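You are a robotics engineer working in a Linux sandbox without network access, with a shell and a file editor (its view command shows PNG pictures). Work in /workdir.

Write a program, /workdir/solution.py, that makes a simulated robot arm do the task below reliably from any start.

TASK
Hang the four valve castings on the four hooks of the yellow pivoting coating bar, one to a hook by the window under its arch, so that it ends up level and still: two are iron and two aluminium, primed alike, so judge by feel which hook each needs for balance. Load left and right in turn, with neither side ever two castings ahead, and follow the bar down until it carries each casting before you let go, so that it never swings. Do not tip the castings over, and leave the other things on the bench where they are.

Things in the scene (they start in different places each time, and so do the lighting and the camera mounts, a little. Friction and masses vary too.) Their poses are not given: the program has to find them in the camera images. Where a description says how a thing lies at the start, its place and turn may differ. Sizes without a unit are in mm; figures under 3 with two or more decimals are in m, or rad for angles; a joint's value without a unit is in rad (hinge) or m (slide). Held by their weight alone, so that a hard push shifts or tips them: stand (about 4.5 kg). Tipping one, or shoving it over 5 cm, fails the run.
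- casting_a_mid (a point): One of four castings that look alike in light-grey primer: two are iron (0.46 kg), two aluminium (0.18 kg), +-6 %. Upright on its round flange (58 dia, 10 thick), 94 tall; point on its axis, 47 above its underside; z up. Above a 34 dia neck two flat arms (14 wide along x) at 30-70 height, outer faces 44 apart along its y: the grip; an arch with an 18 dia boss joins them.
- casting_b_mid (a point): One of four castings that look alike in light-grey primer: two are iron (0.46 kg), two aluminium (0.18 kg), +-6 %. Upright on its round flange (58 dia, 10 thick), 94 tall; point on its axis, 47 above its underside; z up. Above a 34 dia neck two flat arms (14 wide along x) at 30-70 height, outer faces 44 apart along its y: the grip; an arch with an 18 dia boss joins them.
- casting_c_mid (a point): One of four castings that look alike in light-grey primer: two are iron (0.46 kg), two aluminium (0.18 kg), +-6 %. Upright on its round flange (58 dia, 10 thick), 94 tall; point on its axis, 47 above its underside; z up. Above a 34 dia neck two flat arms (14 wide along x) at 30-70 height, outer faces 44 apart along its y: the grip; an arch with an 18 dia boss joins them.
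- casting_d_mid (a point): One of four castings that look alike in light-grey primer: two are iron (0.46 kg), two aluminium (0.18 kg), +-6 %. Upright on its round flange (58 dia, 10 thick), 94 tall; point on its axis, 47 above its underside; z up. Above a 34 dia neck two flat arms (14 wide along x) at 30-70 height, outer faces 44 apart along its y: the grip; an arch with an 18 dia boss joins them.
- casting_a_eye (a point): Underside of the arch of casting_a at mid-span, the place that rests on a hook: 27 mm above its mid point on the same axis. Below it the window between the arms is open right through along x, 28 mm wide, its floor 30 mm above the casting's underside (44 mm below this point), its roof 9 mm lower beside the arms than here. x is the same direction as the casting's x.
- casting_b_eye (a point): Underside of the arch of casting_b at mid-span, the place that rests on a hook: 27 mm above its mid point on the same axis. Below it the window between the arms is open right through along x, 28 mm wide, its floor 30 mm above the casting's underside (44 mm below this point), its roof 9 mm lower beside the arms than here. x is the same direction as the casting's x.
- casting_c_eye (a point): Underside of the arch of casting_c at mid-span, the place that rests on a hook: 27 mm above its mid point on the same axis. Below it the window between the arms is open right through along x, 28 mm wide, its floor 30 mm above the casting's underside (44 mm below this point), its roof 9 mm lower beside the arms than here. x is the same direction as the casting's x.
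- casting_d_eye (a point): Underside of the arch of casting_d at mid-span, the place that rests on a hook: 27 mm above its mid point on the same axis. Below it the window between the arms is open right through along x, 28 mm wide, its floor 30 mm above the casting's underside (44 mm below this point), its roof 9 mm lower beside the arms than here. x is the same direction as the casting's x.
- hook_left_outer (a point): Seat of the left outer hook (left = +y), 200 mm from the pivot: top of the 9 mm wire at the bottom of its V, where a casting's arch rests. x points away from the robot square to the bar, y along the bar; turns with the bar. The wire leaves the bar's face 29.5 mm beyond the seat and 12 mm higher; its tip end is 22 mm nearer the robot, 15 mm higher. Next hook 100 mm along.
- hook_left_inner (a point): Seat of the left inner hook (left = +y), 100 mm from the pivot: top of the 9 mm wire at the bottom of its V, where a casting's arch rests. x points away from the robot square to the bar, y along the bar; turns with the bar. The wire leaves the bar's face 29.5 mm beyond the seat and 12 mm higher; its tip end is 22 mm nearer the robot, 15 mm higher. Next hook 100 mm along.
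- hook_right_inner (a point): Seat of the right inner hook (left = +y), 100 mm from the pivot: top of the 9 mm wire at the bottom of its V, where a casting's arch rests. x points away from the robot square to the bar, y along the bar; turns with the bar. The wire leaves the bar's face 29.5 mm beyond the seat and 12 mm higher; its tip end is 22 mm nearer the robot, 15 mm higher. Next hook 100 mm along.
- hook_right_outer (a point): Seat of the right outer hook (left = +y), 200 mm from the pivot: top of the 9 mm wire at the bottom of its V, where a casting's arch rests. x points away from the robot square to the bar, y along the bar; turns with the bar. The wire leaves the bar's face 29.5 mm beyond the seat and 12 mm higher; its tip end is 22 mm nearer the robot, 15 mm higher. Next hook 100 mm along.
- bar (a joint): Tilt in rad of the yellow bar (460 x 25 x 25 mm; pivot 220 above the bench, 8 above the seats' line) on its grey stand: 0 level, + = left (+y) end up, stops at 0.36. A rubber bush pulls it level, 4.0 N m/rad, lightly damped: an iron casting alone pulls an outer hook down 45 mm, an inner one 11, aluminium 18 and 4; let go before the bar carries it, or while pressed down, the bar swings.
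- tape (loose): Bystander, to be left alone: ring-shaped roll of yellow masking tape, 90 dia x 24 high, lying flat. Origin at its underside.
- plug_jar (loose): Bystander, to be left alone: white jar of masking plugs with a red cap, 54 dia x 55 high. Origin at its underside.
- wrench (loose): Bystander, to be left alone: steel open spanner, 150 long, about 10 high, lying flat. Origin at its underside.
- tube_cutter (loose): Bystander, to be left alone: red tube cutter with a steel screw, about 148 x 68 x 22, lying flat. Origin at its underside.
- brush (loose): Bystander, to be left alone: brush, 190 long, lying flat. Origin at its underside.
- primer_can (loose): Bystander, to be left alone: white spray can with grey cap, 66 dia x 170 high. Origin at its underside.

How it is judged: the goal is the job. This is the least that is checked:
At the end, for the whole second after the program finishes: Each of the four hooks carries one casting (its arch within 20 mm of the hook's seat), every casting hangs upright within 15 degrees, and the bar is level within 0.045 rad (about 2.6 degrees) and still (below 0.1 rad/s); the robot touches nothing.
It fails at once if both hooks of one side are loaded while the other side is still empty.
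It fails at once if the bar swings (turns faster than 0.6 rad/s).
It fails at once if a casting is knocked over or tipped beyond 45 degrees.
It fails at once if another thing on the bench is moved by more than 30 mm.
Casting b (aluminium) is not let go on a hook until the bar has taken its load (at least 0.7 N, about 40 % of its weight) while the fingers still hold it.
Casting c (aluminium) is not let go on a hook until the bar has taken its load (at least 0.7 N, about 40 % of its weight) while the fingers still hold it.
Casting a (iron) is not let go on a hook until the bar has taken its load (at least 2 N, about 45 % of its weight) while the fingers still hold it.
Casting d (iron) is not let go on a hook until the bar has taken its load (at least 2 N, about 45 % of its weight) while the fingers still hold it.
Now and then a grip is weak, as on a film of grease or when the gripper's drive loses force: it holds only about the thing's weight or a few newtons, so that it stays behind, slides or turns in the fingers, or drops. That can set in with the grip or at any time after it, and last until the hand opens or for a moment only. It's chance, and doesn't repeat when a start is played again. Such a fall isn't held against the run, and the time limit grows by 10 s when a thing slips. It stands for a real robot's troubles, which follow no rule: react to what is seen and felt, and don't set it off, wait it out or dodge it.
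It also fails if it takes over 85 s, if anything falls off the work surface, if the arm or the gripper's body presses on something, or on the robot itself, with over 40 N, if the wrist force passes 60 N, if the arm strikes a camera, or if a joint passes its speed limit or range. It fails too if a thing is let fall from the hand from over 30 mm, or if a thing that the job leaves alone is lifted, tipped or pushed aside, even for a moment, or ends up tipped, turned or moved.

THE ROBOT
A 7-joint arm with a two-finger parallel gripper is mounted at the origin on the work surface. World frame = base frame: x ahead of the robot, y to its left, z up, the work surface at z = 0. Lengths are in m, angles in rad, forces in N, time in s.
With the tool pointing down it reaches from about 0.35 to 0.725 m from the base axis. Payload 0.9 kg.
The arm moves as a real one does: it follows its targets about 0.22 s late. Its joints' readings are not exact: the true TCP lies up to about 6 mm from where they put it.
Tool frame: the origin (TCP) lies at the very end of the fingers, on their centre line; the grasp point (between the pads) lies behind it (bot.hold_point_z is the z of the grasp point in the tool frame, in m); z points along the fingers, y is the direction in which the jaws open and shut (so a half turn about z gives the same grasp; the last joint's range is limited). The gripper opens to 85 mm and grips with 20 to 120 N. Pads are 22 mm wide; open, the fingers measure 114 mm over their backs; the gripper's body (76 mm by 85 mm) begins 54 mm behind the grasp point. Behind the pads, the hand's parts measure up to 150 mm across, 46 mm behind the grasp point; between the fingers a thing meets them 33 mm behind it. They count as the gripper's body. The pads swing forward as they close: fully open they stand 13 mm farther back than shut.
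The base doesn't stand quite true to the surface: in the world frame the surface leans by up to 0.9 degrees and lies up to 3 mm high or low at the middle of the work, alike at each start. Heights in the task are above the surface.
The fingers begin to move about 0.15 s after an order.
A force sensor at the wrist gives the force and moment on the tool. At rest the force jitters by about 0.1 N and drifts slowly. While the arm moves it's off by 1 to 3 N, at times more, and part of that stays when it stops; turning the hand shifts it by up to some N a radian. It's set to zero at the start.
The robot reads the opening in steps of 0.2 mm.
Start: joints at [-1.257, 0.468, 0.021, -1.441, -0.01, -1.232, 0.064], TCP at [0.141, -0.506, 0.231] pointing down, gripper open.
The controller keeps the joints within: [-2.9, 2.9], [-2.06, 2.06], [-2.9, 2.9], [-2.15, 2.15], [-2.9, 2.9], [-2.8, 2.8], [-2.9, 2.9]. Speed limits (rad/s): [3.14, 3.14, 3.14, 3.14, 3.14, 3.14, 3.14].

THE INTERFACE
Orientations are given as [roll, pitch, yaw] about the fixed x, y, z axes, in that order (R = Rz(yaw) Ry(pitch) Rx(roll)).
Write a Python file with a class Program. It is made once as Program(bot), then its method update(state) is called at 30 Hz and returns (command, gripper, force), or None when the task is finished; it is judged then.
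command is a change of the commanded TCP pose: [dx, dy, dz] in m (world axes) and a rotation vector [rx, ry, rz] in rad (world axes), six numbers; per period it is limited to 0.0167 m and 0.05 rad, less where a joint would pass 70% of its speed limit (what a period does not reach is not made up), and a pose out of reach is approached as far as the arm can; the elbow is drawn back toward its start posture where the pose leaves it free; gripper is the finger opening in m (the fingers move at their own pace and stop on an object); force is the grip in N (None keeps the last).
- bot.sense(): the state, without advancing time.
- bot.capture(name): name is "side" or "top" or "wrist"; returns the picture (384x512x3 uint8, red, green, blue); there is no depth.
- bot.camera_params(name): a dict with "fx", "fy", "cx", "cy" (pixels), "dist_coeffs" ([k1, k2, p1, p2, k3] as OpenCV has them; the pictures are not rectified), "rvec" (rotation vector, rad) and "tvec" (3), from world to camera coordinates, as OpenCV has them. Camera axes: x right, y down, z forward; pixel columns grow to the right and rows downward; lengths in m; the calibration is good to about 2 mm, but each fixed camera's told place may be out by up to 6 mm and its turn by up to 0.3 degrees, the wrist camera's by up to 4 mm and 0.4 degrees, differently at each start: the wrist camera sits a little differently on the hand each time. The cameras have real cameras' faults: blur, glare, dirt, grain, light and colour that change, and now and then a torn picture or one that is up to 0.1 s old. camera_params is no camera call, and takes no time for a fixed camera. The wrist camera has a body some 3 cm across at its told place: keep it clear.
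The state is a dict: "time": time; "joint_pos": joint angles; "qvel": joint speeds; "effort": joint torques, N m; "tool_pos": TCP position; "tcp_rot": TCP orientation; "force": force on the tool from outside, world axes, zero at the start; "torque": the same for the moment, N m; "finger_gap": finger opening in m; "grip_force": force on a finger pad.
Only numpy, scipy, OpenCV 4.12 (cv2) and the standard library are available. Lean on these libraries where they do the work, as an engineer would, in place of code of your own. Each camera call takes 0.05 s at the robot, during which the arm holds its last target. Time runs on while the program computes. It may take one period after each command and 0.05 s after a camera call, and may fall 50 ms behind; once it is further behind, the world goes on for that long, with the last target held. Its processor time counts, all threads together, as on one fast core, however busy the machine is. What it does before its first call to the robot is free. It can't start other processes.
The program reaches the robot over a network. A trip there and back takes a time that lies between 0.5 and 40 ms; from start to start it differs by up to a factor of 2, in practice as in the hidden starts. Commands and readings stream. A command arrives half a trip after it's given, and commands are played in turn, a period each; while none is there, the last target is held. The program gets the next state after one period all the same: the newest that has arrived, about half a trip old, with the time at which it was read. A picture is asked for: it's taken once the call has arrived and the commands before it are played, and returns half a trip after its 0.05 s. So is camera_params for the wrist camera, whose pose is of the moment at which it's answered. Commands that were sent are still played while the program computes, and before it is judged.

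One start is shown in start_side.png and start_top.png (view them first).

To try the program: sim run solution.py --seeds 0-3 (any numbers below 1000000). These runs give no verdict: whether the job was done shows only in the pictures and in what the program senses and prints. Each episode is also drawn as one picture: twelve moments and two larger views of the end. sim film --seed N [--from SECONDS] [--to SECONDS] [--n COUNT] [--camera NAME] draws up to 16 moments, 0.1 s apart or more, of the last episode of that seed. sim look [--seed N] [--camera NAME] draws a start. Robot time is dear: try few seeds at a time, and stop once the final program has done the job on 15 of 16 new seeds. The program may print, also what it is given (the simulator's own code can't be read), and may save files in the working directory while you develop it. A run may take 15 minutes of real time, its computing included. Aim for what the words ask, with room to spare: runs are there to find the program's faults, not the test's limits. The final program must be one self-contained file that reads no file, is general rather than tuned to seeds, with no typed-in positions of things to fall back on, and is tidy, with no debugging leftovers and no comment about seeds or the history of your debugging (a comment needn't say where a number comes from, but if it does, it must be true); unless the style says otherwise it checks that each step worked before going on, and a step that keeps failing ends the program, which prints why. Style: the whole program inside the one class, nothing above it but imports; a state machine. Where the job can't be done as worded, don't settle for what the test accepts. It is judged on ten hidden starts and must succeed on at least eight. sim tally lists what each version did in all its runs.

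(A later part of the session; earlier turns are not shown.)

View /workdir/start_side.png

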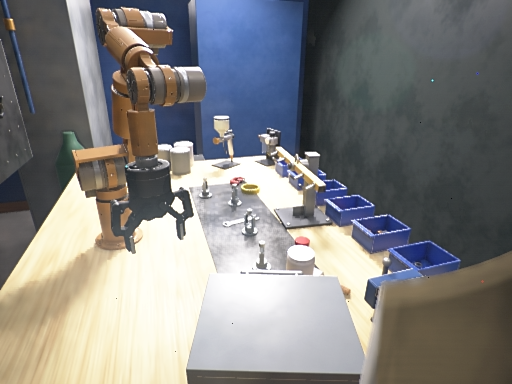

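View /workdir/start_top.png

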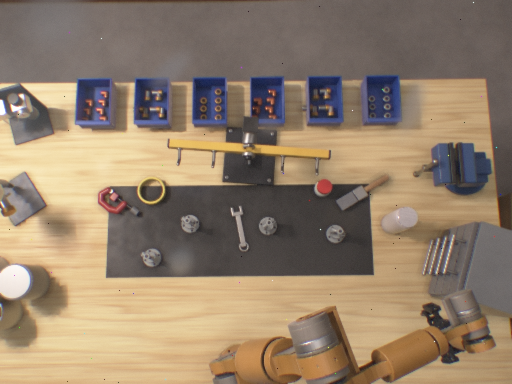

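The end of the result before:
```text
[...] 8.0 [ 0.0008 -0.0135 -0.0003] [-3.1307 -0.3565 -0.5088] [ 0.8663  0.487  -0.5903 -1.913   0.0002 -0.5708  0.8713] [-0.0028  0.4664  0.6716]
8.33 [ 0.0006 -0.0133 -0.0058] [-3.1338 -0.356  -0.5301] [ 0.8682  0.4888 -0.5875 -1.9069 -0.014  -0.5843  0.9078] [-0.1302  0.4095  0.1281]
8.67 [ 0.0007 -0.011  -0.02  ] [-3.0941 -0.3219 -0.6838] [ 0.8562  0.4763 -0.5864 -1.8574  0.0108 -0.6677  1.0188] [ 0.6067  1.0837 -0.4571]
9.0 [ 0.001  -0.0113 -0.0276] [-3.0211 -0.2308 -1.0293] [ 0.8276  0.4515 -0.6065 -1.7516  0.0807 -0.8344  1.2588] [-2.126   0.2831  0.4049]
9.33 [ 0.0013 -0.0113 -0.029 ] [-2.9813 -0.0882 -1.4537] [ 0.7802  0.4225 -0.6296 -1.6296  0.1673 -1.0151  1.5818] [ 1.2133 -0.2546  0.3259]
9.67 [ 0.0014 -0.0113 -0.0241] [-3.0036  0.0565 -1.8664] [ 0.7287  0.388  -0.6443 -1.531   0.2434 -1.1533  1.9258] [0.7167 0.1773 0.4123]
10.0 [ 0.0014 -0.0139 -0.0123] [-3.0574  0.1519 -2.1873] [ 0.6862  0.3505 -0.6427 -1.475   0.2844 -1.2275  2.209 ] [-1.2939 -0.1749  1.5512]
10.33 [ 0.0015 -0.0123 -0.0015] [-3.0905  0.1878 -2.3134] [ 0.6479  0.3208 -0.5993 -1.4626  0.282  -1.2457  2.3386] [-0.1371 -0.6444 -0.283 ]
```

```bash
cd /workdir; cat > solution.py <<'E'
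from collections import deque
from itertools import product

import cv2
import numpy as np
from scipy.optimize import least_squares
from scipy.spatial.distance import cdist
from scipy.spatial.transform import Rotation


class Program:
    """Hangs four castings on the pivoting bar: iron inside, aluminium outside.

    A state machine. Each state is a generator that yields one command a period and
    returns the name of the next state:

        calibrate > survey > choose > approach > grasp > weigh > carry > thread
        > lower > release > choose ... > finish        (put_back and stop on the side)

    Conventions: a hand pose is [x, y, z, roll, pitch, yaw]; a frame is a 4x4 matrix; the
    bar is [x, y, z, yaw, tilt] of its pivot; a standing casting is [x, y, z, yaw] of its
    underside; a hook is named by its place along the bar. Shape models are typed in mm.
    """

    RATE = 30
    LEAD = 0.09                 # s of feed-forward against the arm's lag
    SHOULDER = np.array([0, 0, 0.255])
    WRIST_TO_TCP = 0.302
    FOLDED_REACH = 0.383        # shoulder to wrist with the elbow at its limit

    OPEN = 0.058
    GRIP = 70.0
    GRIP_HEIGHT = 0.062         # grasp point above the casting's underside
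    EYE_HEIGHT = 0.074
    BOSS_HEIGHT = 0.094
    WEIGHT = {"iron": 0.46 * 9.81, "aluminium": 0.18 * 9.81}
    RADIUS = {"iron": 0.1, "aluminium": 0.2}

    HOOKS = (-0.2, -0.1, 0.1, 0.2)
    PIVOT_HEIGHT = 0.220
    BUSH = 4.0                  # N m/rad
    SEAT_X, SEAT_Z = -0.042, -0.008     # seats in the bar's frame
    THREAD_BACK, THREAD_UP = 0.052, 0.025   # eye before and above the seat, for threading

    MARGIN = 0.015              # clearance that the planner is content with
    TRIES = 4

    def __init__(self, bot):
        self.bot = bot
        self.now = bot.sense()
        self.history = deque([self.now], maxlen=15)
        self.pose = self.measured_pose()
        self.opening = 0.085
        self.mount = None       # wrist camera in the tool frame
        self.lens = None
        self.bar = None
        self.standing = []      # castings on the bench: {"at": pose, "metal": name or None}
        self.hung = {}          # hook -> weight
        self.side = 0           # side that is loaded next: +1 left, -1 right, 0 either
        self.job = None         # casting in work
        self.lean = 0.0         # lean of the hand for that casting
        self.held = None        # its frame in the tool frame
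        self.hook = None
        self.seen_bar = None    # the bar as seen from close to that hook
        self.bar_view = None
        self.tare = 0.0
        self.setbacks = {}
        self.reason = ""
        self.states = {state.__name__: state for state in (
            self.calibrate, self.survey, self.choose, self.approach, self.grasp, self.weigh,
            self.put_back, self.carry, self.thread, self.lower, self.release, self.finish,
            self.stop)}
        self.state = "calibrate"
        self.step = self.calibrate()

    def update(self, state):
        self.now = state
        self.history.append(state)
        while self.state is not None:
            try:
                return next(self.step)
            except StopIteration as end:
                self.state = end.value
                if self.state is not None:
                    self.step = self.states[self.state]()
        return None

    def retry(self, trouble, state):
        """Name of the state that mends the trouble, or "stop" if it keeps coming back."""
        self.setbacks[trouble] = self.setbacks.get(trouble, 0) + 1
        print(f"{self.now['time']:.1f} s: {trouble}")
        if self.setbacks[trouble] < self.TRIES:
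            return state
        self.reason = trouble
        return "stop"

    # ------------------------------------------------------------------ states

    def calibrate(self):
        """Find the wrist camera's true place from the fingertips, and the bar from above."""
        yield from self.wait(0.1)
        self.lens = self.camera(self.bot.camera_params("wrist"))
        tool = self.frame(self.pose)
        self.mount = np.linalg.inv(tool) @ self.lens["frame"]
        view = self.look()
        edges = self.finger_edges()
        shift, quality = self.fit([view], lambda eye: edges, lambda x: view["tool"] @ self.shift(x),
                                  np.zeros(3), [0.004] * 3, (16, 8, 3, 2))
        if quality < 0.45:
            return self.retry("fingertips not recognised", "calibrate")
        self.mount[:3, 3] -= shift
        self.bar = self.find_bar_from_above()
        if self.bar is None:
            return self.retry("bar not found from above", "calibrate")
        return "survey"

    def survey(self):
        """Look along the bench with the wrist camera: measure the bar, find the castings."""
        again = sum(self.setbacks.values()) % 3
        sweep = 1 if self.pose[1] < 0 else -1
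        views = []
        for back, across, height in ((0.19, -0.21, 0.27), (0.10, 0.0, 0.38), (0.19, 0.21, 0.27)):
            x = max(self.bar[0] - back - 0.02 * again, 0.39)
            y = sweep * (across + 0.025 * again)
            yield from self.glide([x, y, height, np.pi, 0, 0], speed=0.45)
            yield from self.settle()
            views.append(self.look())
        bar, quality = self.fit_bar(views[1:2], self.bar, [0.01, 0.01, 0.008, 0.03, 0.015], (18, 10, 5, 2))
        if quality < 0.3:
            return self.retry("bar not recognised", "survey")
        bar[4] -= self.sag()
        self.bar = bar
        known, self.standing = self.standing, self.find_castings(views)
        for new, old in product(self.standing, known):
            if np.linalg.norm(new["at"][:2] - old["at"][:2]) < 0.01:
                new["metal"] = old["metal"]
        if len(self.standing) + len(self.hung) < 4:
            return self.retry("not all castings found upright", "survey")
        return "choose"

    def choose(self):
        """Take the casting nearest the hooks first, before hung ones crowd it."""
        yield from ()
        if len(self.hung) == 4:
            return "finish"
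        fitting = [c for c in self.standing
                   if c["metal"] is None or self.side * self.RADIUS[c["metal"]] not in self.hung]
        if not fitting:
            for casting in self.standing:
                casting["metal"] = None
            return self.retry("weights do not make two pairs", "choose")
        seats = [self.seat(hook)[:2] for hook in self.HOOKS]
        self.job = min(fitting, key=lambda c: cdist([c["at"][:2]], seats).min())
        return "approach"

    def approach(self):
        """Hover over the casting with the hand leaning clear of the hooks, and measure it."""
        self.lean, clearance = self.plan_lean()
        if clearance < -0.004:
            self.reason = "no room for the hand between a casting and the bar"
            return "stop"
        self.opening = self.OPEN
        if not (yield from self.travel(self.grasp_pose(self.lean, 0.07))):
            return self.retry("hand met something on its way", "survey")
        yield from self.settle()
        for _ in range(2):
            at, quality = self.fit([self.look()], self.casting_edges, self.upright, self.job["at"],
                                   [0.005, 0.005, 0.001, 0.1], (7, 4, 2))
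            if quality > 0.25:
                self.job["at"] = at
                return "grasp"
        return self.retry("casting not where it was seen", "survey")

    def grasp(self):
        hover = self.pose.copy()
        free = yield from self.glide(self.grasp_pose(self.lean), speed=0.12, guard=10)
        if free:
            yield from self.settle()
            yield from self.wait(0.1)
            self.opening = 0.0
            yield from self.wait(0.13)
            self.tare = self.force(7)[2]
            yield from self.wait_for_fingers()
            if self.gripping():
                self.held = np.linalg.inv(self.frame(self.pose)) @ self.upright(self.job["at"])
                return "weigh"
            yield from self.let_go()
        yield from self.glide(hover, speed=0.12)
        return self.retry("grasp missed", "approach")

    def weigh(self):
        """Lift the casting just clear, feel its weight and give it a hook."""
        yield from self.glide(self.pose + [0, 0, 0.012, 0, 0, 0], speed=0.03)
        yield from self.settle()
        slipped = self.measure_hold(self.look())
        yield from self.wait(0.27)
        weight = self.tare - self.force(8)[2]
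        metal = min(self.WEIGHT, key=lambda name: abs(self.WEIGHT[name] - weight))
        print(f"{self.now['time']:.1f} s: {weight:.2f} N, {metal}")
        if slipped is None or slipped > 0.006 or not self.gripping():
            return self.retry("casting slipped in the fingers", "put_back")
        if abs(weight - self.WEIGHT[metal]) > 0.9:
            return self.retry("weight unclear", "put_back")
        self.job["metal"] = metal
        if not self.hung:
            self.side = 1 if self.job["at"][1] > self.bar[1] else -1
        self.hook = self.side * self.RADIUS[metal]
        return "put_back" if self.hook in self.hung else "carry"

    def put_back(self):
        """Stand the casting where it was taken from and open the hand."""
        down = self.hand_for(self.upright(self.job["at"]))
        if self.pose[2] - down[2] > 0.03:
            yield from self.travel(down + [0, 0, 0.012, 0, 0, 0])
            yield from self.settle()
        yield from self.glide(down - [0, 0, 0.002, 0, 0, 0], speed=0.015, guard=3)
        yield from self.let_go()
        self.held = None
        yield from self.glide(self.grasp_pose(self.lean, 0.07), speed=0.15)
        return "choose"

    def carry(self):
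        """Bring the window in front of the hook; measure hook and casting in one picture."""
        self.seen_bar = self.loaded_bar()
        arrived = yield from self.travel(self.hang_pose(self.THREAD_BACK, self.THREAD_UP))
        yield from self.settle()
        if not self.gripping():
            yield from self.let_go()
            self.held = None
            return self.retry("casting dropped", "survey")
        if not arrived:
            return self.retry("casting met something on its way", "put_back")
        for _ in range(3):
            self.bar_view = self.look()
            slipped = self.measure_hold(self.bar_view)
            bar, quality = self.fit_bar([self.bar_view], self.seen_bar,
                                        [0.003, 0.003, 0.002, 0.01, 0.01], (16, 8, 3))
            if slipped is not None and quality > 0.2:
                break
        else:
            return self.retry("hook or casting not recognised", "put_back")
        if slipped > 0.006:
            return self.retry("casting slipped in the fingers", "put_back")
        self.seen_bar = bar
        return "thread"

    def thread(self):
        """Pass the window over the hook's tip, then measure the hook again."""
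        start = self.hang_pose(self.THREAD_BACK, self.THREAD_UP)
        goal = self.hang_pose(0, self.THREAD_UP - 0.002)
        if not (yield from self.glide(goal, via=(start, goal), speed=0.07, guard=5)):
            yield from self.glide(start, speed=0.05)
            return self.retry("hook missed the window", "carry")
        yield from self.settle()
        bar, quality = self.fit_bar([self.bar_view, self.look()], self.seen_bar,
                                    [0.003, 0.003, 0.003, 0.01, 0.01], (8, 4, 2))
        if quality > 0.2:
            self.seen_bar = bar
        return "lower"

    def lower(self):
        """Follow the bar down until it carries the casting's whole weight."""
        weight = self.WEIGHT[self.job["metal"]]
        stiffness = self.BUSH / self.hook ** 2
        speed = 0.13 * abs(self.hook)
        yield from self.glide(self.hang_pose(0, 0.007), speed=0.03)
        yield from self.settle()
        yield from self.wait(0.2)
        free = self.force(8)[2]
        depth = 0.85 * weight / stiffness
        for _ in range(6):
            yield from self.glide(self.hang_pose(0, 0, depth), speed=speed, guard=weight + 4, even=True)
            yield from self.settle()
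            yield from self.wait(0.2)
            missing = weight - (self.force(8)[2] - free)
            if abs(missing) < 0.1 * weight:
                return "release"
            depth += missing / stiffness
        self.reason = "the bar does not take the casting's weight"
        return "stop"

    def release(self):
        yield from self.let_go()
        self.hung[self.hook] = self.WEIGHT[self.job["metal"]]
        self.standing = [c for c in self.standing if c is not self.job]
        self.held = self.job = None
        self.side = -self.side
        self.setbacks.clear()
        away = self.bar_frame(self.bar)[:3, :3] @ [-0.04, 0, 0.02]
        yield from self.glide(self.pose + [*away, 0, 0, 0], speed=0.1)
        return "choose"

    def finish(self):
        """Watch the bar from above until it is level and still."""
        x, y, z = self.bar_frame(self.bar)[:3] @ [-0.10, 0, 0.15, 1]
        yield from self.glide([x, y, z, np.pi, 0, self.bar[3]], speed=0.25)
        yield from self.settle()
        tilts = deque(maxlen=8)
        while self.now["time"] < 82:
            bar, quality = self.fit_bar([self.look()], self.loaded_bar(),
                                        [0.003, 0.003, 0.003, 0.01, 0.03], (6, 2))
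            yield from self.wait(0.03)
            if quality > 0.2:
                tilts.append(bar[4] - self.bar[4])
            if len(tilts) == tilts.maxlen and np.std(tilts) < 0.003:
                break
        print(f"four castings hung; bar tilt {np.mean(tilts):.3f} rad, scatter {np.std(tilts):.4f}")
        return None

    def stop(self):
        print(f"stopped with {len(self.hung)} castings hung: {self.reason}")
        yield from self.wait(0.1)
        return None

    # ------------------------------------------------------------------ motion and touch

    def command(self, pose):
        turn = Rotation.from_euler("xyz", pose[3:]) * Rotation.from_euler("xyz", self.pose[3:]).inv()
        change = np.r_[pose[:3] - self.pose[:3], turn.as_rotvec()]
        self.pose = np.array(pose)
        return change, self.opening, self.GRIP

    def wait(self, seconds):
        for _ in range(round(seconds * self.RATE)):
            yield self.command(self.pose)

    def settle(self):
        """Wait for the arm to stop, then take its reading as the commanded pose."""
        yield from self.wait(0.2)
        for _ in range(self.RATE):
            if np.linalg.norm(self.history[-1]["tool_pos"] - self.history[-4]["tool_pos"]) < 0.0007:
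                break
            yield self.command(self.pose)
        self.pose = self.measured_pose()

    def glide(self, goal, speed, via=None, guard=20, even=False):
        """Move smoothly to a pose at a mean speed. False if the force passes the guard."""
        path = self.curve(self.pose, np.array(goal), via, 40)
        cost = np.linalg.norm(np.diff(path, axis=0) / np.repeat([speed, 0.7], 3), axis=1)
        along = np.r_[0, np.cumsum(cost + 1e-9)]
        length = np.linalg.norm(np.diff(path[:, :3], axis=0), axis=1).sum()
        t = np.linspace(0, 1, int(self.RATE * max(along[-1], 2.2 * length ** 0.5, 0.2)) + 2)
        pace = np.minimum(np.sin(np.pi * t), 0.35 if even else 0.8) ** 1.5
        progress = np.cumsum(np.nan_to_num(pace))
        poses = np.column_stack([np.interp(progress / progress[-1] * along[-1], along, column)
                                 for column in path.T])
        poses[:-1] += self.LEAD * self.RATE * np.gradient(poses, axis=0)[:-1]
        before = self.force(4)
        for pose in poses[1:]:
            if np.linalg.norm(self.force(2) - before) > guard:
                yield from self.settle()
                return False
            yield self.command(pose)
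        return True

    def travel(self, goal):
        return (yield from self.glide(goal, via=self.plan_route(goal), speed=0.3))

    def wait_for_fingers(self):
        yield from self.wait(0.2)
        for _ in range(self.RATE):
            if np.ptp([s["finger_gap"] for s in list(self.history)[-4:]]) < 0.0005:
                break
            yield self.command(self.pose)

    def let_go(self):
        self.opening = self.OPEN
        for _ in range(self.RATE):
            yield self.command(self.pose)
            if self.now["finger_gap"] > self.OPEN - 0.004:
                break

    def gripping(self):
        return 0.040 < self.now["finger_gap"] < 0.049

    def force(self, periods):
        return np.mean([s["force"] for s in list(self.history)[-periods:]], axis=0)

    def measured_pose(self):
        pose = np.r_[self.now["tool_pos"], self.now["tcp_rot"]]
        pose[3] %= 2 * np.pi
        return pose

    # ------------------------------------------------------------------ geometry

    @staticmethod
    def frame(pose):
        matrix = np.eye(4)
        matrix[:3, :3] = Rotation.from_euler("xyz", pose[3:]).as_matrix()
        matrix[:3, 3] = pose[:3]
        return matrix

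    @staticmethod
    def shift(offset):
        matrix = np.eye(4)
        matrix[:3, 3] = offset
        return matrix

    @staticmethod
    def apply(frame, points):
        return points @ frame[:3, :3].T + frame[:3, 3]

    def upright(self, at):
        return self.frame([*at[:3], 0, 0, at[3]])

    def bar_frame(self, bar):
        return self.frame([*bar[:3], bar[4], 0, bar[3]])

    def sag(self):
        """Tilt that the hung castings give the bar."""
        return -sum(hook * weight for hook, weight in self.hung.items()) / self.BUSH

    def loaded_bar(self):
        return self.bar + [0, 0, 0, 0, self.sag()]

    def seat(self, hook, bar=None):
        bar = self.loaded_bar() if bar is None else bar
        return self.bar_frame(bar)[:3] @ [self.SEAT_X, hook, self.SEAT_Z, 1]

    def hand_for(self, casting):
        """Hand pose that puts the held casting into the given frame."""
        tool = casting @ np.linalg.inv(self.held)
        roll, pitch, yaw = Rotation.from_matrix(tool[:3, :3]).as_euler("xyz")
        return np.r_[tool[:3, 3], roll % (2 * np.pi), pitch, yaw]

    def grasp_pose(self, lean, standoff=0.0):
        at = self.job["at"]
        pose = np.r_[at[:3] + [0, 0, self.GRIP_HEIGHT], np.pi, -lean, at[3]]
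        pose[:3] -= self.frame(pose)[:3, 2] * (standoff + self.bot.hold_point_z)
        return pose

    def hang_pose(self, back, up, depth=0.0):
        """Hand pose with the eye before and above the seat, the hook pressed down by depth."""
        bar = self.seen_bar - [0, 0, 0, 0, depth / self.hook]
        eye = self.upright([*self.seat(self.hook, bar), bar[3]])
        return self.hand_for(eye @ self.shift([-back, 0, up - self.EYE_HEIGHT]))

    # ------------------------------------------------------------------ clearance planning

    @staticmethod
    def curve(start, goal, via, count):
        """Cubic Bezier curve of hand poses."""
        first, second = via or (start + (goal - start) / 3, goal - (goal - start) / 3)
        t = np.linspace(0, 1, count)[:, None]
        return (1 - t) ** 3 * start + 3 * t * (1 - t) * ((1 - t) * first + t * second) + t ** 3 * goal

    def placed(self, frame, balls):
        """Balls [x, y, z, radius], typed in mm, moved into a frame."""
        balls = np.array(balls) / 1000
        return np.c_[self.apply(frame, balls[:, :3]), balls[:, 3]]

    def casting_balls(self, frame):
        balls = [(22 * np.cos(a), 22 * np.sin(a), 5, 8) for a in np.arange(8) * np.pi / 4]
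        balls += [(0, y, z, 9) for y in (-15, 15) for z in (38, 54, 69)]
        return self.placed(frame, balls + [(0, 0, 20, 17), (0, 0, 85, 11)])

    def hand_balls(self):
        balls = [(0, side * y, z, r) for side in (-1, 1)
                 for y, z, r in ((33, -12, 11), (35, -32, 12), (44, -58, 18), (42, -85, 20))]
        balls += [(0, 0, z, 46) for z in (-112, -145, -180, -215, -250)]
        balls = self.placed(np.eye(4), balls + [(50, 0, -142, 15)])
        balls = np.vstack([balls, [*self.mount[:3, 3], 0.02]])
        return balls if self.held is None else np.vstack([balls, self.casting_balls(self.held)])

    def obstacles(self, with_job):
        balls = [(0, y, 0, 16) for y in range(-225, 226, 15)]
        balls += [(-5, 0, z, 24) for z in range(-200, 26, 25)]
        balls += [(x, 1000 * hook, z, 5) for hook in self.HOOKS
                  for x, z in ((-22, -4), (-32, -8), (-42, -12), (-52, -5), (-62, 2))]
        parts = [self.placed(self.bar_frame(self.loaded_bar()), balls)]
        parts += [self.casting_balls(self.upright([*self.seat(hook) - [0, 0, self.EYE_HEIGHT], self.bar[3]]))
                  for hook in self.hung]
        parts += [self.casting_balls(self.upright(c["at"])) for c in self.standing
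                  if with_job or c is not self.job]
        return np.vstack(parts)

    def clearances(self, poses, hand, obstacles):
        """Room left at each pose: to the obstacles, and before the elbow's limit."""
        turns = Rotation.from_euler("xyz", poses[:, 3:]).as_matrix()
        centres = hand[:, :3] @ turns.transpose(0, 2, 1) + poses[:, None, :3]
        gaps = (cdist(centres.reshape(-1, 3), obstacles[:, :3]) - obstacles[:, 3]).min(axis=1)
        gaps = (gaps.reshape(len(poses), -1) - hand[:, 3]).min(axis=1)
        wrists = poses[:, :3] - self.WRIST_TO_TCP * turns[:, :, 2]
        fold = np.linalg.norm(wrists - self.SHOULDER, axis=1) - self.FOLDED_REACH
        return np.minimum(gaps, 4 * fold)

    def plan_lean(self):
        """Least lean of the hand, away from the bar, that leaves room down to the grasp."""
        hand, obstacles = self.hand_balls(), self.obstacles(False)
        options = []
        for lean in np.arange(0, 0.61, 0.04):
            poses = self.curve(self.grasp_pose(lean, 0.07), self.grasp_pose(lean), None, 8)
            room = self.clearances(poses, hand, obstacles).min()
            options.append((min(room, self.MARGIN) - 0.008 * lean, lean, room))
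        return max(options)[1:]

    def plan_route(self, goal):
        """Control poses of the tightest curve to the goal that stays clear."""
        hand, obstacles = self.hand_balls(), self.obstacles(self.held is None)
        back = np.r_[-self.bar_frame(self.bar)[:3, 0], 0, 0, 0]
        up = np.array([0, 0, 1, 0, 0, 0])
        top = max(self.pose[2], goal[2], 0.17)
        swing = np.r_[0, 0, 0, goal[3:] - self.pose[3:]]
        best = (-np.inf, None)
        for first, second, rise in sorted(product((0, 0.05, 0.11), (0, 0.05, 0.11), (0, 0.05)), key=sum):
            via = (self.pose + first * back + (top + rise - self.pose[2]) * up + 0.1 * swing,
                   goal + second * back + (top + rise - goal[2]) * up - 0.1 * swing)
            if self.held is not None and goal[2] > self.pose[2]:
                via[1][2] = goal[2]
            room = self.clearances(self.curve(self.pose, goal, via, 22), hand, obstacles)
            wanted = np.minimum(np.minimum(room[0] + 0.003 * np.arange(22), 1.5 * self.MARGIN),
                                room[-1] + 0.003 * np.arange(22)[::-1])
            score = (room - wanted).min()
            if score > best[0]:
                best = (score, via)
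            if score > -0.001:
                break
        return best[1]

    # ------------------------------------------------------------------ cameras

    @staticmethod
    def camera(params):
        to_camera = np.eye(4)
        to_camera[:3, :3] = Rotation.from_rotvec(params["rvec"]).as_matrix()
        to_camera[:3, 3] = params["tvec"]
        return {"frame": np.linalg.inv(to_camera), "k1": params["dist_coeffs"][0],
                "focal": np.array([params["fx"], params["fy"]]),
                "centre": np.array([params["cx"], params["cy"]])}

    def look(self):
        """A wrist picture with the pose it was taken from."""
        picture = self.bot.capture("wrist")
        self.now = self.bot.sense()
        tool = self.frame(self.measured_pose())
        return {**self.lens, "frame": tool @ self.mount, "tool": tool,
                "image": cv2.GaussianBlur(picture.astype(np.float32), (0, 0), 0.7)}

    @staticmethod
    def project(view, points):
        local = (points - view["frame"][:3, 3]) @ view["frame"][:3, :3]
        flat = local[..., :2] / np.maximum(local[..., 2:], 1e-3)
        return flat * (1 + view["k1"] * (flat ** 2).sum(-1, keepdims=True)) * view["focal"] + view["centre"]

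    @staticmethod
    def sample(view, pixels):
        return cv2.remap(view["image"], pixels.astype(np.float32), None, cv2.INTER_LINEAR,
                         borderMode=cv2.BORDER_REPLICATE)

    def plan_view(self, view, height, xs, ys):
        """The picture redrawn on a level grid at a height."""
        grid = np.stack(np.broadcast_arrays(xs[:, None], ys, height), axis=-1)
        return self.sample(view, self.project(view, grid))

    def find_bar_from_above(self):
        """Rough pose of the bar: the best long yellow ridge in the top picture."""
        view = {**self.camera(self.bot.camera_params("top")),
                "image": self.bot.capture("top").astype(np.float32)}
        cell = 0.003
        xs, ys = np.arange(0.45, 0.85, cell), np.arange(-0.45, 0.45, cell)
        rgb = self.plan_view(view, self.PIVOT_HEIGHT + 0.008, xs, ys)
        yellow = (np.minimum(rgb[..., 0], 1.3 * rgb[..., 1]) - rgb[..., 2]) / (rgb.max(axis=2) + 10)
        size = yellow.shape[::-1]
        best = (0.1, None)
        for degrees in np.arange(-30, 30.1, 1.5):
            turn = cv2.getRotationMatrix2D((size[0] / 2, size[1] / 2), degrees, 1)
            strip = cv2.blur(cv2.warpAffine(yellow, turn, size, borderMode=cv2.BORDER_REPLICATE), (1, 5))
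            beside = np.maximum(np.roll(strip, 9, axis=0), np.roll(strip, -9, axis=0))
            ridge = np.clip(strip - beside, -0.05, 0.2) + 0.3 * strip
            _, score, _, peak = cv2.minMaxLoc(cv2.blur(ridge, (151, 1), borderType=cv2.BORDER_CONSTANT))
            if score > best[0]:
                column, row = cv2.invertAffineTransform(turn) @ [*peak, 1]
                best = (score, np.array([xs[0] + row * cell, ys[0] + column * cell,
                                         self.PIVOT_HEIGHT, -np.radians(degrees), 0]))
        return best[1]

    def find_bosses(self, view, height):
        """Places at a height that look like a boss: a bright ring with a dark core."""
        cell = 0.0015
        x, y = view["tool"][:2, 3]
        xs, ys = np.arange(0.28, 0.62, cell), np.arange(y - 0.22, y + 0.22, cell)
        grey = np.log(self.plan_view(view, height, xs, ys).mean(axis=2) + 30)
        dx, dy = np.mgrid[-9:10, -9:10] * cell
        radius, sector = np.hypot(dx, dy), np.floor(np.arctan2(dy, dx) * 3 / np.pi) % 6

        def mean(mask):
            return cv2.filter2D(grey, -1, mask.astype(np.float32) / mask.sum())

        ring = [mean((radius > 0.0055) & (radius < 0.0085) & (sector == k)) for k in range(6)]
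        score = np.minimum(np.min(ring, axis=0) - mean(radius < 0.004),
                           0.08 + 2 * (np.mean(ring, axis=0) - mean((radius > 0.0105) & (radius < 0.013))))
        found = []
        for _ in range(6):
            _, peak, _, (column, row) = cv2.minMaxLoc(score)
            if peak > 0.04:
                found.append((peak, np.array([xs[row], ys[column]])))
            cv2.circle(score, (column, row), 12, -1, -1)
        return found

    def find_castings(self, views):
        """Test every boss-like spot against the casting's model; keep the best fits."""
        floor = self.bar[2] - self.PIVOT_HEIGHT + 0.001
        spots = [(peak, place, view) for view in views
                 for peak, place in self.find_bosses(view, floor + self.BOSS_HEIGHT)]
        rims = np.vstack([self.ring((0, 0, 94), 8.7, 20, 1), self.ring((0, 0, 94), 4.9, 16, -1),
                          self.ring((0, 0, 10), 28.7, 40, 1)])
        found = []
        for _, place, view in sorted(spots, key=lambda spot: -spot[0]):
            if sum(quality > 0.33 for quality, _ in found) >= 4 - len(self.hung):
                break
            if any(np.linalg.norm(at[:2] - place) < 0.04 for _, at in found):
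                continue
            at, quality = self.fit([view], lambda eye: rims, self.shift, [*place, floor],
                                   [0.004, 0.004, 0.003], (3, 2))
            if quality < 0.3:
                continue
            near = [v for v in views if abs(v["tool"][1, 3] - at[1]) < 0.24]
            at, quality = self.fit(near, self.casting_edges, self.upright, [*at, self.find_yaw(near, at)],
                                   [0.004, 0.004, 0.003, 0.1], (3, 2))
            quality = max(quality, self.fit([view], self.casting_edges, self.upright, at,
                                            [0.002, 0.002, 0.002, 0.03], (2,))[1])
            if quality > 0.27:
                found.append((quality, at))
        found.sort(key=lambda item: -item[0])
        return [{"at": at, "metal": None} for _, at in found[:4 - len(self.hung)]]

    def find_yaw(self, views, place):
        """Turn of a standing casting: bolt holes give it to a quarter turn, the arms the rest."""
        angles = np.radians(np.arange(0, 360, 5))
        holes = np.vstack([self.ring((22.8 * np.cos(a), 22.8 * np.sin(a), 10), 3.1, 8, -1) for a in angles])
        score = sum(np.minimum(self.profiles(v, holes, self.shift(place), 0.5)[3].max(axis=1), 0.2)
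                    for v in views).reshape(-1, 8)
        quarter = np.sort(score, axis=1)[:, :5].sum(axis=1).reshape(4, -1).sum(axis=0)
        yaw = angles[quarter.argmax()] - np.pi / 4
        ahead = 0.5 * np.arctan2(place[1], place[0])
        options = [(turn - ahead + np.pi / 2) % np.pi - np.pi / 2 + ahead for turn in (yaw, yaw + np.pi / 2)]
        return max(options, key=lambda turn: sum(
            self.support(v, self.casting_edges, self.upright([*place, turn])) for v in views))

    def measure_hold(self, view):
        """Update where the casting sits in the hand. Returns how far it has moved, or None."""
        def place(x):
            return view["tool"] @ self.held @ self.shift([0, 0, 0.06]) @ self.frame(x) @ self.shift([0, 0, -0.06])

        x, quality = self.fit([view], lambda eye: self.casting_edges(eye, True), place, np.zeros(6),
                              [0.003, 0.002, 0.003, 0.01, 0.03, 0.03], (10, 5, 2))
        if quality < 0.25:
            return None
        self.held = np.linalg.inv(view["tool"]) @ place(x)
        return np.linalg.norm(x[:3]) + 0.03 * np.linalg.norm(x[3:])

    def fit_bar(self, views, guess, spread, reaches):
        return self.fit(views, self.bar_edges, self.bar_frame, guess, spread, reaches)

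    # ------------------------------------------------------------------ edge models and fitting
    # A row of an edge model is: point (3), direction along the edge (3), direction to its
    # inner side (3), kind (+1 bright inside, -1 dark inside, 2 yellow inside, 0 any contrast).

    @staticmethod
    def line(start, end, count, kind=0, inward=(0, 0, 0)):
        along = np.subtract(end, start)
        rest = np.r_[along / np.linalg.norm(along), inward, kind]
        return np.hstack([np.linspace(start, end, count) / 1000, np.tile(rest, (count, 1))])

    @staticmethod
    def ring(centre, radius, count, kind):
        angle = np.arange(count) * 2 * np.pi / count
        out = np.column_stack([np.cos(angle), np.sin(angle), np.zeros(count)])
        along = out[:, [1, 0, 2]] * [-1, 1, 0]
        return np.hstack([(centre + radius * out) / 1000, along, -out, np.full((count, 1), kind)])

    def finger_edges(self):
        """Outline of the fully open pads in the tool frame."""
        edges = []
        for side in (-1, 1):
            y = 42.85 * side
            edges += [self.line((-8, y, -13), (8, y, -13), 10, -1, (0, side, 0)),
                      self.line((10, y + 1.5 * side, -13), (10, y + 6 * side, -13), 8, -1, (-1, 0, 0)),
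                      self.line((-10, y, -16), (-10, y, -38), 10, -1, (1, 0, 0))]
        return np.vstack(edges)

    def casting_edges(self, eye, gripped=False):
        """Edges of a casting that can be seen from the eye point."""
        edges = [self.ring((0, 0, 94), 8.7, 20, 1), self.ring((0, 0, 94), 4.9, 16, -1),
                 self.ring((0, 0, 10), 28.7, 56, 1)]
        for i, j in product((-1, 1), repeat=2):
            edges += [self.ring((16.1 * i, 16.1 * j, 10), 3.1, 10, -1),
                      self.line((7 * i, 22 * j, 36), (7 * i, 22 * j, 68), 8),
                      self.line((7 * i, 14 * j, 38), (7 * i, 14 * j, 60), 4)]
        edges = np.vstack(edges)
        rays = eye - edges[:, :3]
        rays /= np.linalg.norm(rays, axis=1, keepdims=True)
        x, y, z = np.abs(1000 * edges[:, None, :3] + rays[:, None] * np.arange(2, 100, 3)[:, None]).T
        radius = np.hypot(x, y)
        solid = (radius < 17.5) & (z < 30)
        solid |= (x < 6.8) & (y > 14.2) & (y < 21.8) & (z < 69.8)
        solid |= (x < 6.8) & (y < 21) & (np.abs(z - 81 + 0.65 * y) < 7)
        solid |= (radius < 9.5) & (z > 76) & (z < 93.8)
        if gripped:
            solid |= (x < 12) & (y > 22.2) & (z > 44)
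        return edges[~solid.any(axis=0)]

    def bar_edges(self, eye):
        """Outline of the bar and its hooks from the eye point."""
        edges = []
        for side in (-1, 1):
            for face in (-1, 1):
                z = -11.6 if face * eye[0] > 0.0125 else 11.6
                edges.append(self.line((12.3 * face, 30 * side, z), (12.3 * face, 222 * side, z),
                                       30, 2, (-face, 0, 0)))
            edges.append(self.line((-9, 229 * side, 12), (9, 229 * side, 12), 10, 2, (0, -side, 0)))
        for hook in self.HOOKS:
            wire = np.array([(-20, 1000 * hook, -3.5), (-42, 1000 * hook, -12.5), (-60, 1000 * hook, 0)])
            for start, end in zip(wire, wire[1:]):
                aside = np.cross(end - start, 1000 * eye - start)
                aside *= 4.4 / np.linalg.norm(aside)
                edges += [self.line(start + aside, end + aside, 8), self.line(start - aside, end - aside, 8)]
        return np.vstack(edges)

    def profiles(self, view, edges, frame, reach):
        """Contrast across each model edge, up to reach pixels to either side."""
        pixels, ahead, inner = (self.project(view, self.apply(frame, edges[:, :3] + 1e-4 * step))
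                                for step in (0, edges[:, 3:6], edges[:, 6:9]))
        normals = (ahead - pixels)[:, ::-1] * [-1, 1]
        normals /= np.linalg.norm(normals, axis=1, keepdims=True) + 1e-12
        normals[((inner - pixels) * normals).sum(axis=1) < 0] *= -1
        steps = np.arange(-reach - 0.5, reach + 0.51, 0.5)
        rgb = self.sample(view, pixels[:, None] + steps[:, None] * normals[:, None])
        slope = (rgb[:, 2:] - rgb[:, :-2]) / (rgb.mean(axis=(1, 2), keepdims=True) + 30)
        kind = edges[:, 9:]
        contrast = np.select([kind == 0, kind == 2],
                             [np.sqrt((slope ** 2).mean(axis=2)), slope @ [0.7, 0.7, -1.4]],
                             slope.mean(axis=2) * kind)
        inside = ((pixels > 3) & (pixels < np.array(view["image"].shape[1::-1]) - 4)).all(axis=1)
        return pixels, normals, steps[1:-1], np.maximum(contrast, 0) * inside[:, None], inside

    def support(self, view, model, frame):
        """How well the picture bears out a model in a frame."""
        edges = model(self.apply(np.linalg.inv(frame), view["frame"][:3, 3]))
        _, _, _, contrast, inside = self.profiles(view, edges, frame, 1)
        return (np.minimum(contrast.max(axis=1), 0.2) - 0.06)[inside].sum()

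    def fit(self, views, model, place, guess, spread, reaches):
        """Fit the parameters of place(x) so that the model's edges lie on the pictures' edges.

        Returns them with a quality: the contrast-weighted share of edge points that match.
        """
        x = guess = np.array(guess, float)
        models = [model(self.apply(np.linalg.inv(place(x)), v["frame"][:3, 3])) for v in views]
        for reach in reaches:
            matches, weights, visible = [], [], 0
            for view, edges in zip(views, models):
                pixels, normals, steps, contrast, inside = self.profiles(view, edges, place(x), reach)
                peak = (contrast * (1 - 0.5 * (steps / (reach + 1)) ** 2))[:, 1:-1].argmax(axis=1) + 1
                left, top, right = (contrast[np.arange(len(peak)), peak + k] for k in (-1, 0, 1))
                offset = steps[peak] + 0.25 * (left - right) / np.minimum(left - 2 * top + right, -1e-6)
                good = (top > 0.03) & (top >= left) & (top >= right)
                matches.append((view, edges[good, :3], (pixels + offset[:, None] * normals)[good], normals[good]))
                weights.append(np.sqrt(np.minimum(top[good] / 0.2, 1)))
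                visible += inside.sum()
            weights = np.concatenate(weights)

            def misses(x):
                frame = place(x)
                return np.concatenate([((self.project(v, self.apply(frame, points)) - seen) * normal).sum(axis=1)
                                       for v, points, seen, normal in matches])

            def residuals(x):
                miss = misses(x)
                return np.r_[weights * miss / (1 + (miss / max(reach / 4, 0.5)) ** 2) ** 0.4, (x - guess) / spread]

            x = least_squares(residuals, x, x_scale=spread, method="lm", ftol=1e-3, max_nfev=60).x
        return x, weights[np.abs(misses(x)) < 1].sum() / max(visible, 1)
E
cat > devtail.py <<'E'

import pickle, time
np.set_printoptions(precision=4, suppress=True, linewidth=200)
Base = Program
class Program(Base):
    def __init__(s, bot):
        s.log=[]; s.views=[]; s.fits=[]; s.notes=[]; s.key=time.time_ns(); s.last=None; s.cpu=0; s.saved=0
        super().__init__(bot); print('key', s.key)
    def look(s):
        v=super().look(); v['id']=len(s.views); s.views.append({**v,'image':v['image'].astype('u1'),'t':s.now['time'],'state':s.state}); return v
    def fit(s,views,model,place,guess,spread,reaches):
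        x,q=super().fit(views,model,place,guess,spread,reaches)
        s.fits.append((s.now['time'],s.state,[v['id'] for v in views],np.array(guess),x,q,place(x),len(reaches),getattr(model,'__name__','')))
        return x,q
    def plan_lean(s):
        r=super().plan_lean(); s.notes.append((s.now['time'],'lean',np.array(r),s.job['at'].copy())); return r
    def plan_route(s,goal):
        via=super().plan_route(goal); room=s.clearances(s.curve(s.pose,goal,via,22),s.hand_balls(),s.obstacles(s.held is None))
        s.notes.append((s.now['time'],'route',room.min().round(4),room.argmin())); return via
    def let_go(s):
        yield from super().let_go()
        if WATCH and s.state=='release':
            for k in range(WATCH):
                s.look()
    def save(s):
        with open(f'/workdir/d/r_{s.key}.pk','ab') as f: pickle.dump((s.log,s.views[s.saved:],s.fits,s.notes),f)
        s.log=[];s.fits=[];s.notes=[];s.saved=len(s.views)
    def update(s, st):
        r=super().update(st)
        s.log.append((st,s.pose.copy(),s.state,s.opening))
        if s.state!=s.last:
            s.notes.append((st['time'],'state',s.state,s.hook)); s.last=s.state; s.save()
        return r
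E
cat > run.sh <<'E'
#!/bin/bash
# usage: run.sh seeds [watch]
(cat solution.py; echo "WATCH=${2:-0}"; cat devtail.py) > dev.py
sim run dev.py --seeds $1 | tee last.txt | grep -v drawn
python3 - <<'P'
import re,os
for s,k in re.findall(r'seed (\d+): .*?key (\d+)',open('last.txt').read(),re.S):
    os.replace(f'd/r_{k}.pk',f'd/seed{s}.pk')
P
E
chmod +x run.sh
cat > lib.py <<'E'
import pickle,numpy as np,cv2,sys
from solution import Program
np.set_printoptions(precision=4,suppress=True,linewidth=200)
def load(seed):
    out=[[],[],[],[]]
    with open(f'd/seed{seed}.pk','rb') as f:
        while True:
            try: c=pickle.load(f)
            except EOFError: return out
            for a,b in zip(out,c): a+=b
P=Program.__new__(Program)
if __name__=='__main__':
    log,views,fits,notes=load(sys.argv[1])
    ev=[(n[0],' '.join(map(str,n[1:]))) for n in notes]+[(f[0],f'   fit {f[8]} {f[2]} q={f[5]:.2f} x={f[4]} d={(f[4]-f[3])*1e3}') for f in fits]
    for t,s in sorted(ev,key=lambda e:e[0]): print(f'{t:6.2f}',s)
E
./run.sh 2 10; python3 lib.py 2
```

```text
seed 2: stopped at 34.01 s: the force at the wrist passed 60 N (34.01 s, 0.29 s of it while the program computed)
  peaks (forces smoothed over 0.04 s; joint_speed as a share of its limit): {'wrist_N': 60.25, 'joint_speed': 0.45}
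  printed:
    key 1799226345443881379
    10.7 s: 1.93 N, aluminium
    22.0 s: 4.50 N, iron
    32.9 s: 1.74 N, aluminium
1 run
  0.00 state calibrate None
  0.10 state survey None
  0.17    fit <lambda> [0] q=0.98 x=[-0.0032  0.0003  0.0002] d=[-3.1547  0.285   0.1506]
  5.58 state approach None
  5.65 lean [0.     0.0131] [ 0.4432 -0.1506 -0.0012 -0.6067]
  5.65 route 0.0191 21
  5.65    fit bar_edges [2] q=0.43 x=[ 0.5895 -0.0668  0.2134 -0.1569 -0.0056] d=[-5.7446 -2.6839 -6.5962  0.1392 -5.6346]
  5.65    fit <lambda> [1] q=0.66 x=[ 0.4429 -0.1497 -0.0053] d=[-0.6202 -0.7579  0.3083]
  5.65    fit casting_edges [1, 2] q=0.60 x=[ 0.4432 -0.1506 -0.0012 -0.6067] d=[ 0.3283 -0.9788  4.1136  4.1692]
  5.65    fit casting_edges [1] q=0.62 x=[ 0.443  -0.1503 -0.0023 -0.606 ] d=[-0.2162  0.3586 -1.0945  0.6603]
  5.65    fit <lambda> [3] q=0.67 x=[ 0.4646  0.1013 -0.005 ] d=[ 0.0854 -0.3775  0.6153]
  5.65    fit casting_edges [2, 3] q=0.62 x=[ 0.464   0.0997 -0.0072 -0.5956] d=[-0.5755 -1.6056 -2.1705 15.2654]
  5.65    fit casting_edges [3] q=0.57 x=[ 0.464   0.0997 -0.0071 -0.5927] d=[-0.032   0.0025  0.0993  2.9   ]
  5.65    fit <lambda> [3] q=0.58 x=[ 0.3779  0.2573 -0.0065] d=[-1.1373 -0.4324 -0.8683]
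  5.65    fit casting_edges [3] q=0.70 x=[ 0.3769  0.257  -0.0078 -0.339 ] d=[-0.935  -0.251  -1.3193 10.0669]
  5.65    fit casting_edges [3] q=0.71 x=[ 0.3769  0.257  -0.0082 -0.3383] d=[-0.0661  0.0357 -0.4326  0.6551]
  5.65    fit <lambda> [1] q=0.23 x=[ 0.3896 -0.0534 -0.0058] d=[ 0.1149 -0.4888 -0.2219]
  5.65    fit <lambda> [1] q=0.69 x=[ 0.3981 -0.2715 -0.0058] d=[-0.3651  0.3491 -0.1752]
  5.65    fit casting_edges [1] q=0.63 x=[ 0.398  -0.2717 -0.0058  0.024 ] d=[-0.1021 -0.1794  0.0166 24.0455]
  5.65    fit casting_edges [1] q=0.64 x=[ 0.3982 -0.2718 -0.0059  0.0239] d=[ 0.157  -0.0334 -0.1137 -0.1875]
  8.04 state grasp None
  8.11    fit casting_edges [4] q=0.53 x=[ 0.4421 -0.1506 -0.0017 -0.6188] d=[ -1.091    0.0101  -0.4788 -12.0682]
  9.47 state weigh None
 10.44    fit <lambda> [5] q=0.53 x=[-0.0002 -0.0009 -0.0033 -0.0076  0.0057 -0.0165] d=[ -0.2127  -0.8594  -3.2511  -7.5515   5.6634 -16.4919]
 10.71 route 0.0172 1
 10.71 state carry -0.2
 12.34 state thread -0.2
 12.41    fit <lambda> [6] q=0.39 x=[-0.0002  0.0003 -0.0003 -0.0038 -0.005   0.0053] d=[-0.233   0.3479 -0.3112 -3.8308 -4.9715  5.3435]
 12.41    fit bar_edges [6] q=0.62 x=[ 0.591  -0.0639  0.2132 -0.1518 -0.0048] d=[ 1.4643  2.8482 -0.2514  5.1068  0.8003]
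 13.41 state lower -0.2
 13.47    fit bar_edges [6, 7] q=0.45 x=[ 0.5907 -0.0637  0.2133 -0.1501 -0.0067] d=[-0.3414  0.1785  0.1128  1.713  -1.9005]
 16.27 state release -0.2
 17.59 lean [0.12   0.0161] [ 0.464   0.0997 -0.0072 -0.5956]
 17.59 route 0.0188 0
 17.59 state approach -0.2
 19.36 state grasp -0.2
 19.42    fit casting_edges [18] q=0.57 x=[ 0.4627  0.1004 -0.007  -0.6239] d=[ -1.2776   0.6907   0.1039 -28.2877]
 20.78 state weigh -0.2
 21.74    fit <lambda> [19] q=0.48 x=[-0.0007  0.0008  0.0004 -0.0125  0.0009 -0.0062] d=[ -0.654    0.7638   0.3775 -12.4614   0.8932  -6.2236]
 22.01 route 0.0213 21
 22.01 state carry 0.1
 23.48 state thread 0.1
 23.53    fit <lambda> [20] q=0.41 x=[ 0.0005  0.0001  0.0012 -0.0018  0.0074  0.0004] d=[ 0.5315  0.1384  1.1877 -1.8422  7.4246  0.3741]
 23.53    fit bar_edges [20] q=0.44 x=[ 0.588  -0.068   0.2152 -0.1507  0.0917] d=[-1.4996 -1.2083  1.8322  6.2368  9.0045]
 24.47 state lower 0.1
 24.53    fit bar_edges [20, 21] q=0.27 x=[ 0.588  -0.068   0.215  -0.1529  0.0932] d=[-0.0074 -0.0506 -0.1861 -2.2141  1.5229]
 27.20 state release 0.1
 28.53 lean [0.12  0.018] [ 0.398  -0.2717 -0.0058  0.024 ]
 28.53 route 0.0228 0
 28.53 state approach 0.1
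 30.20 state grasp 0.1
 30.27    fit casting_edges [32] q=0.58 x=[ 0.3978 -0.2711 -0.0065  0.043 ] d=[-0.265   0.6385 -0.7109 18.9574]
 31.63 state weigh 0.1
 32.63    fit <lambda> [33] q=0.41 x=[ 0.0008 -0.0008  0.0033 -0.0005  0.0183  0.0023] d=[ 0.8034 -0.7633  3.3275 -0.5378 18.2818  2.2705]
 32.90 state put_back -0.2
```

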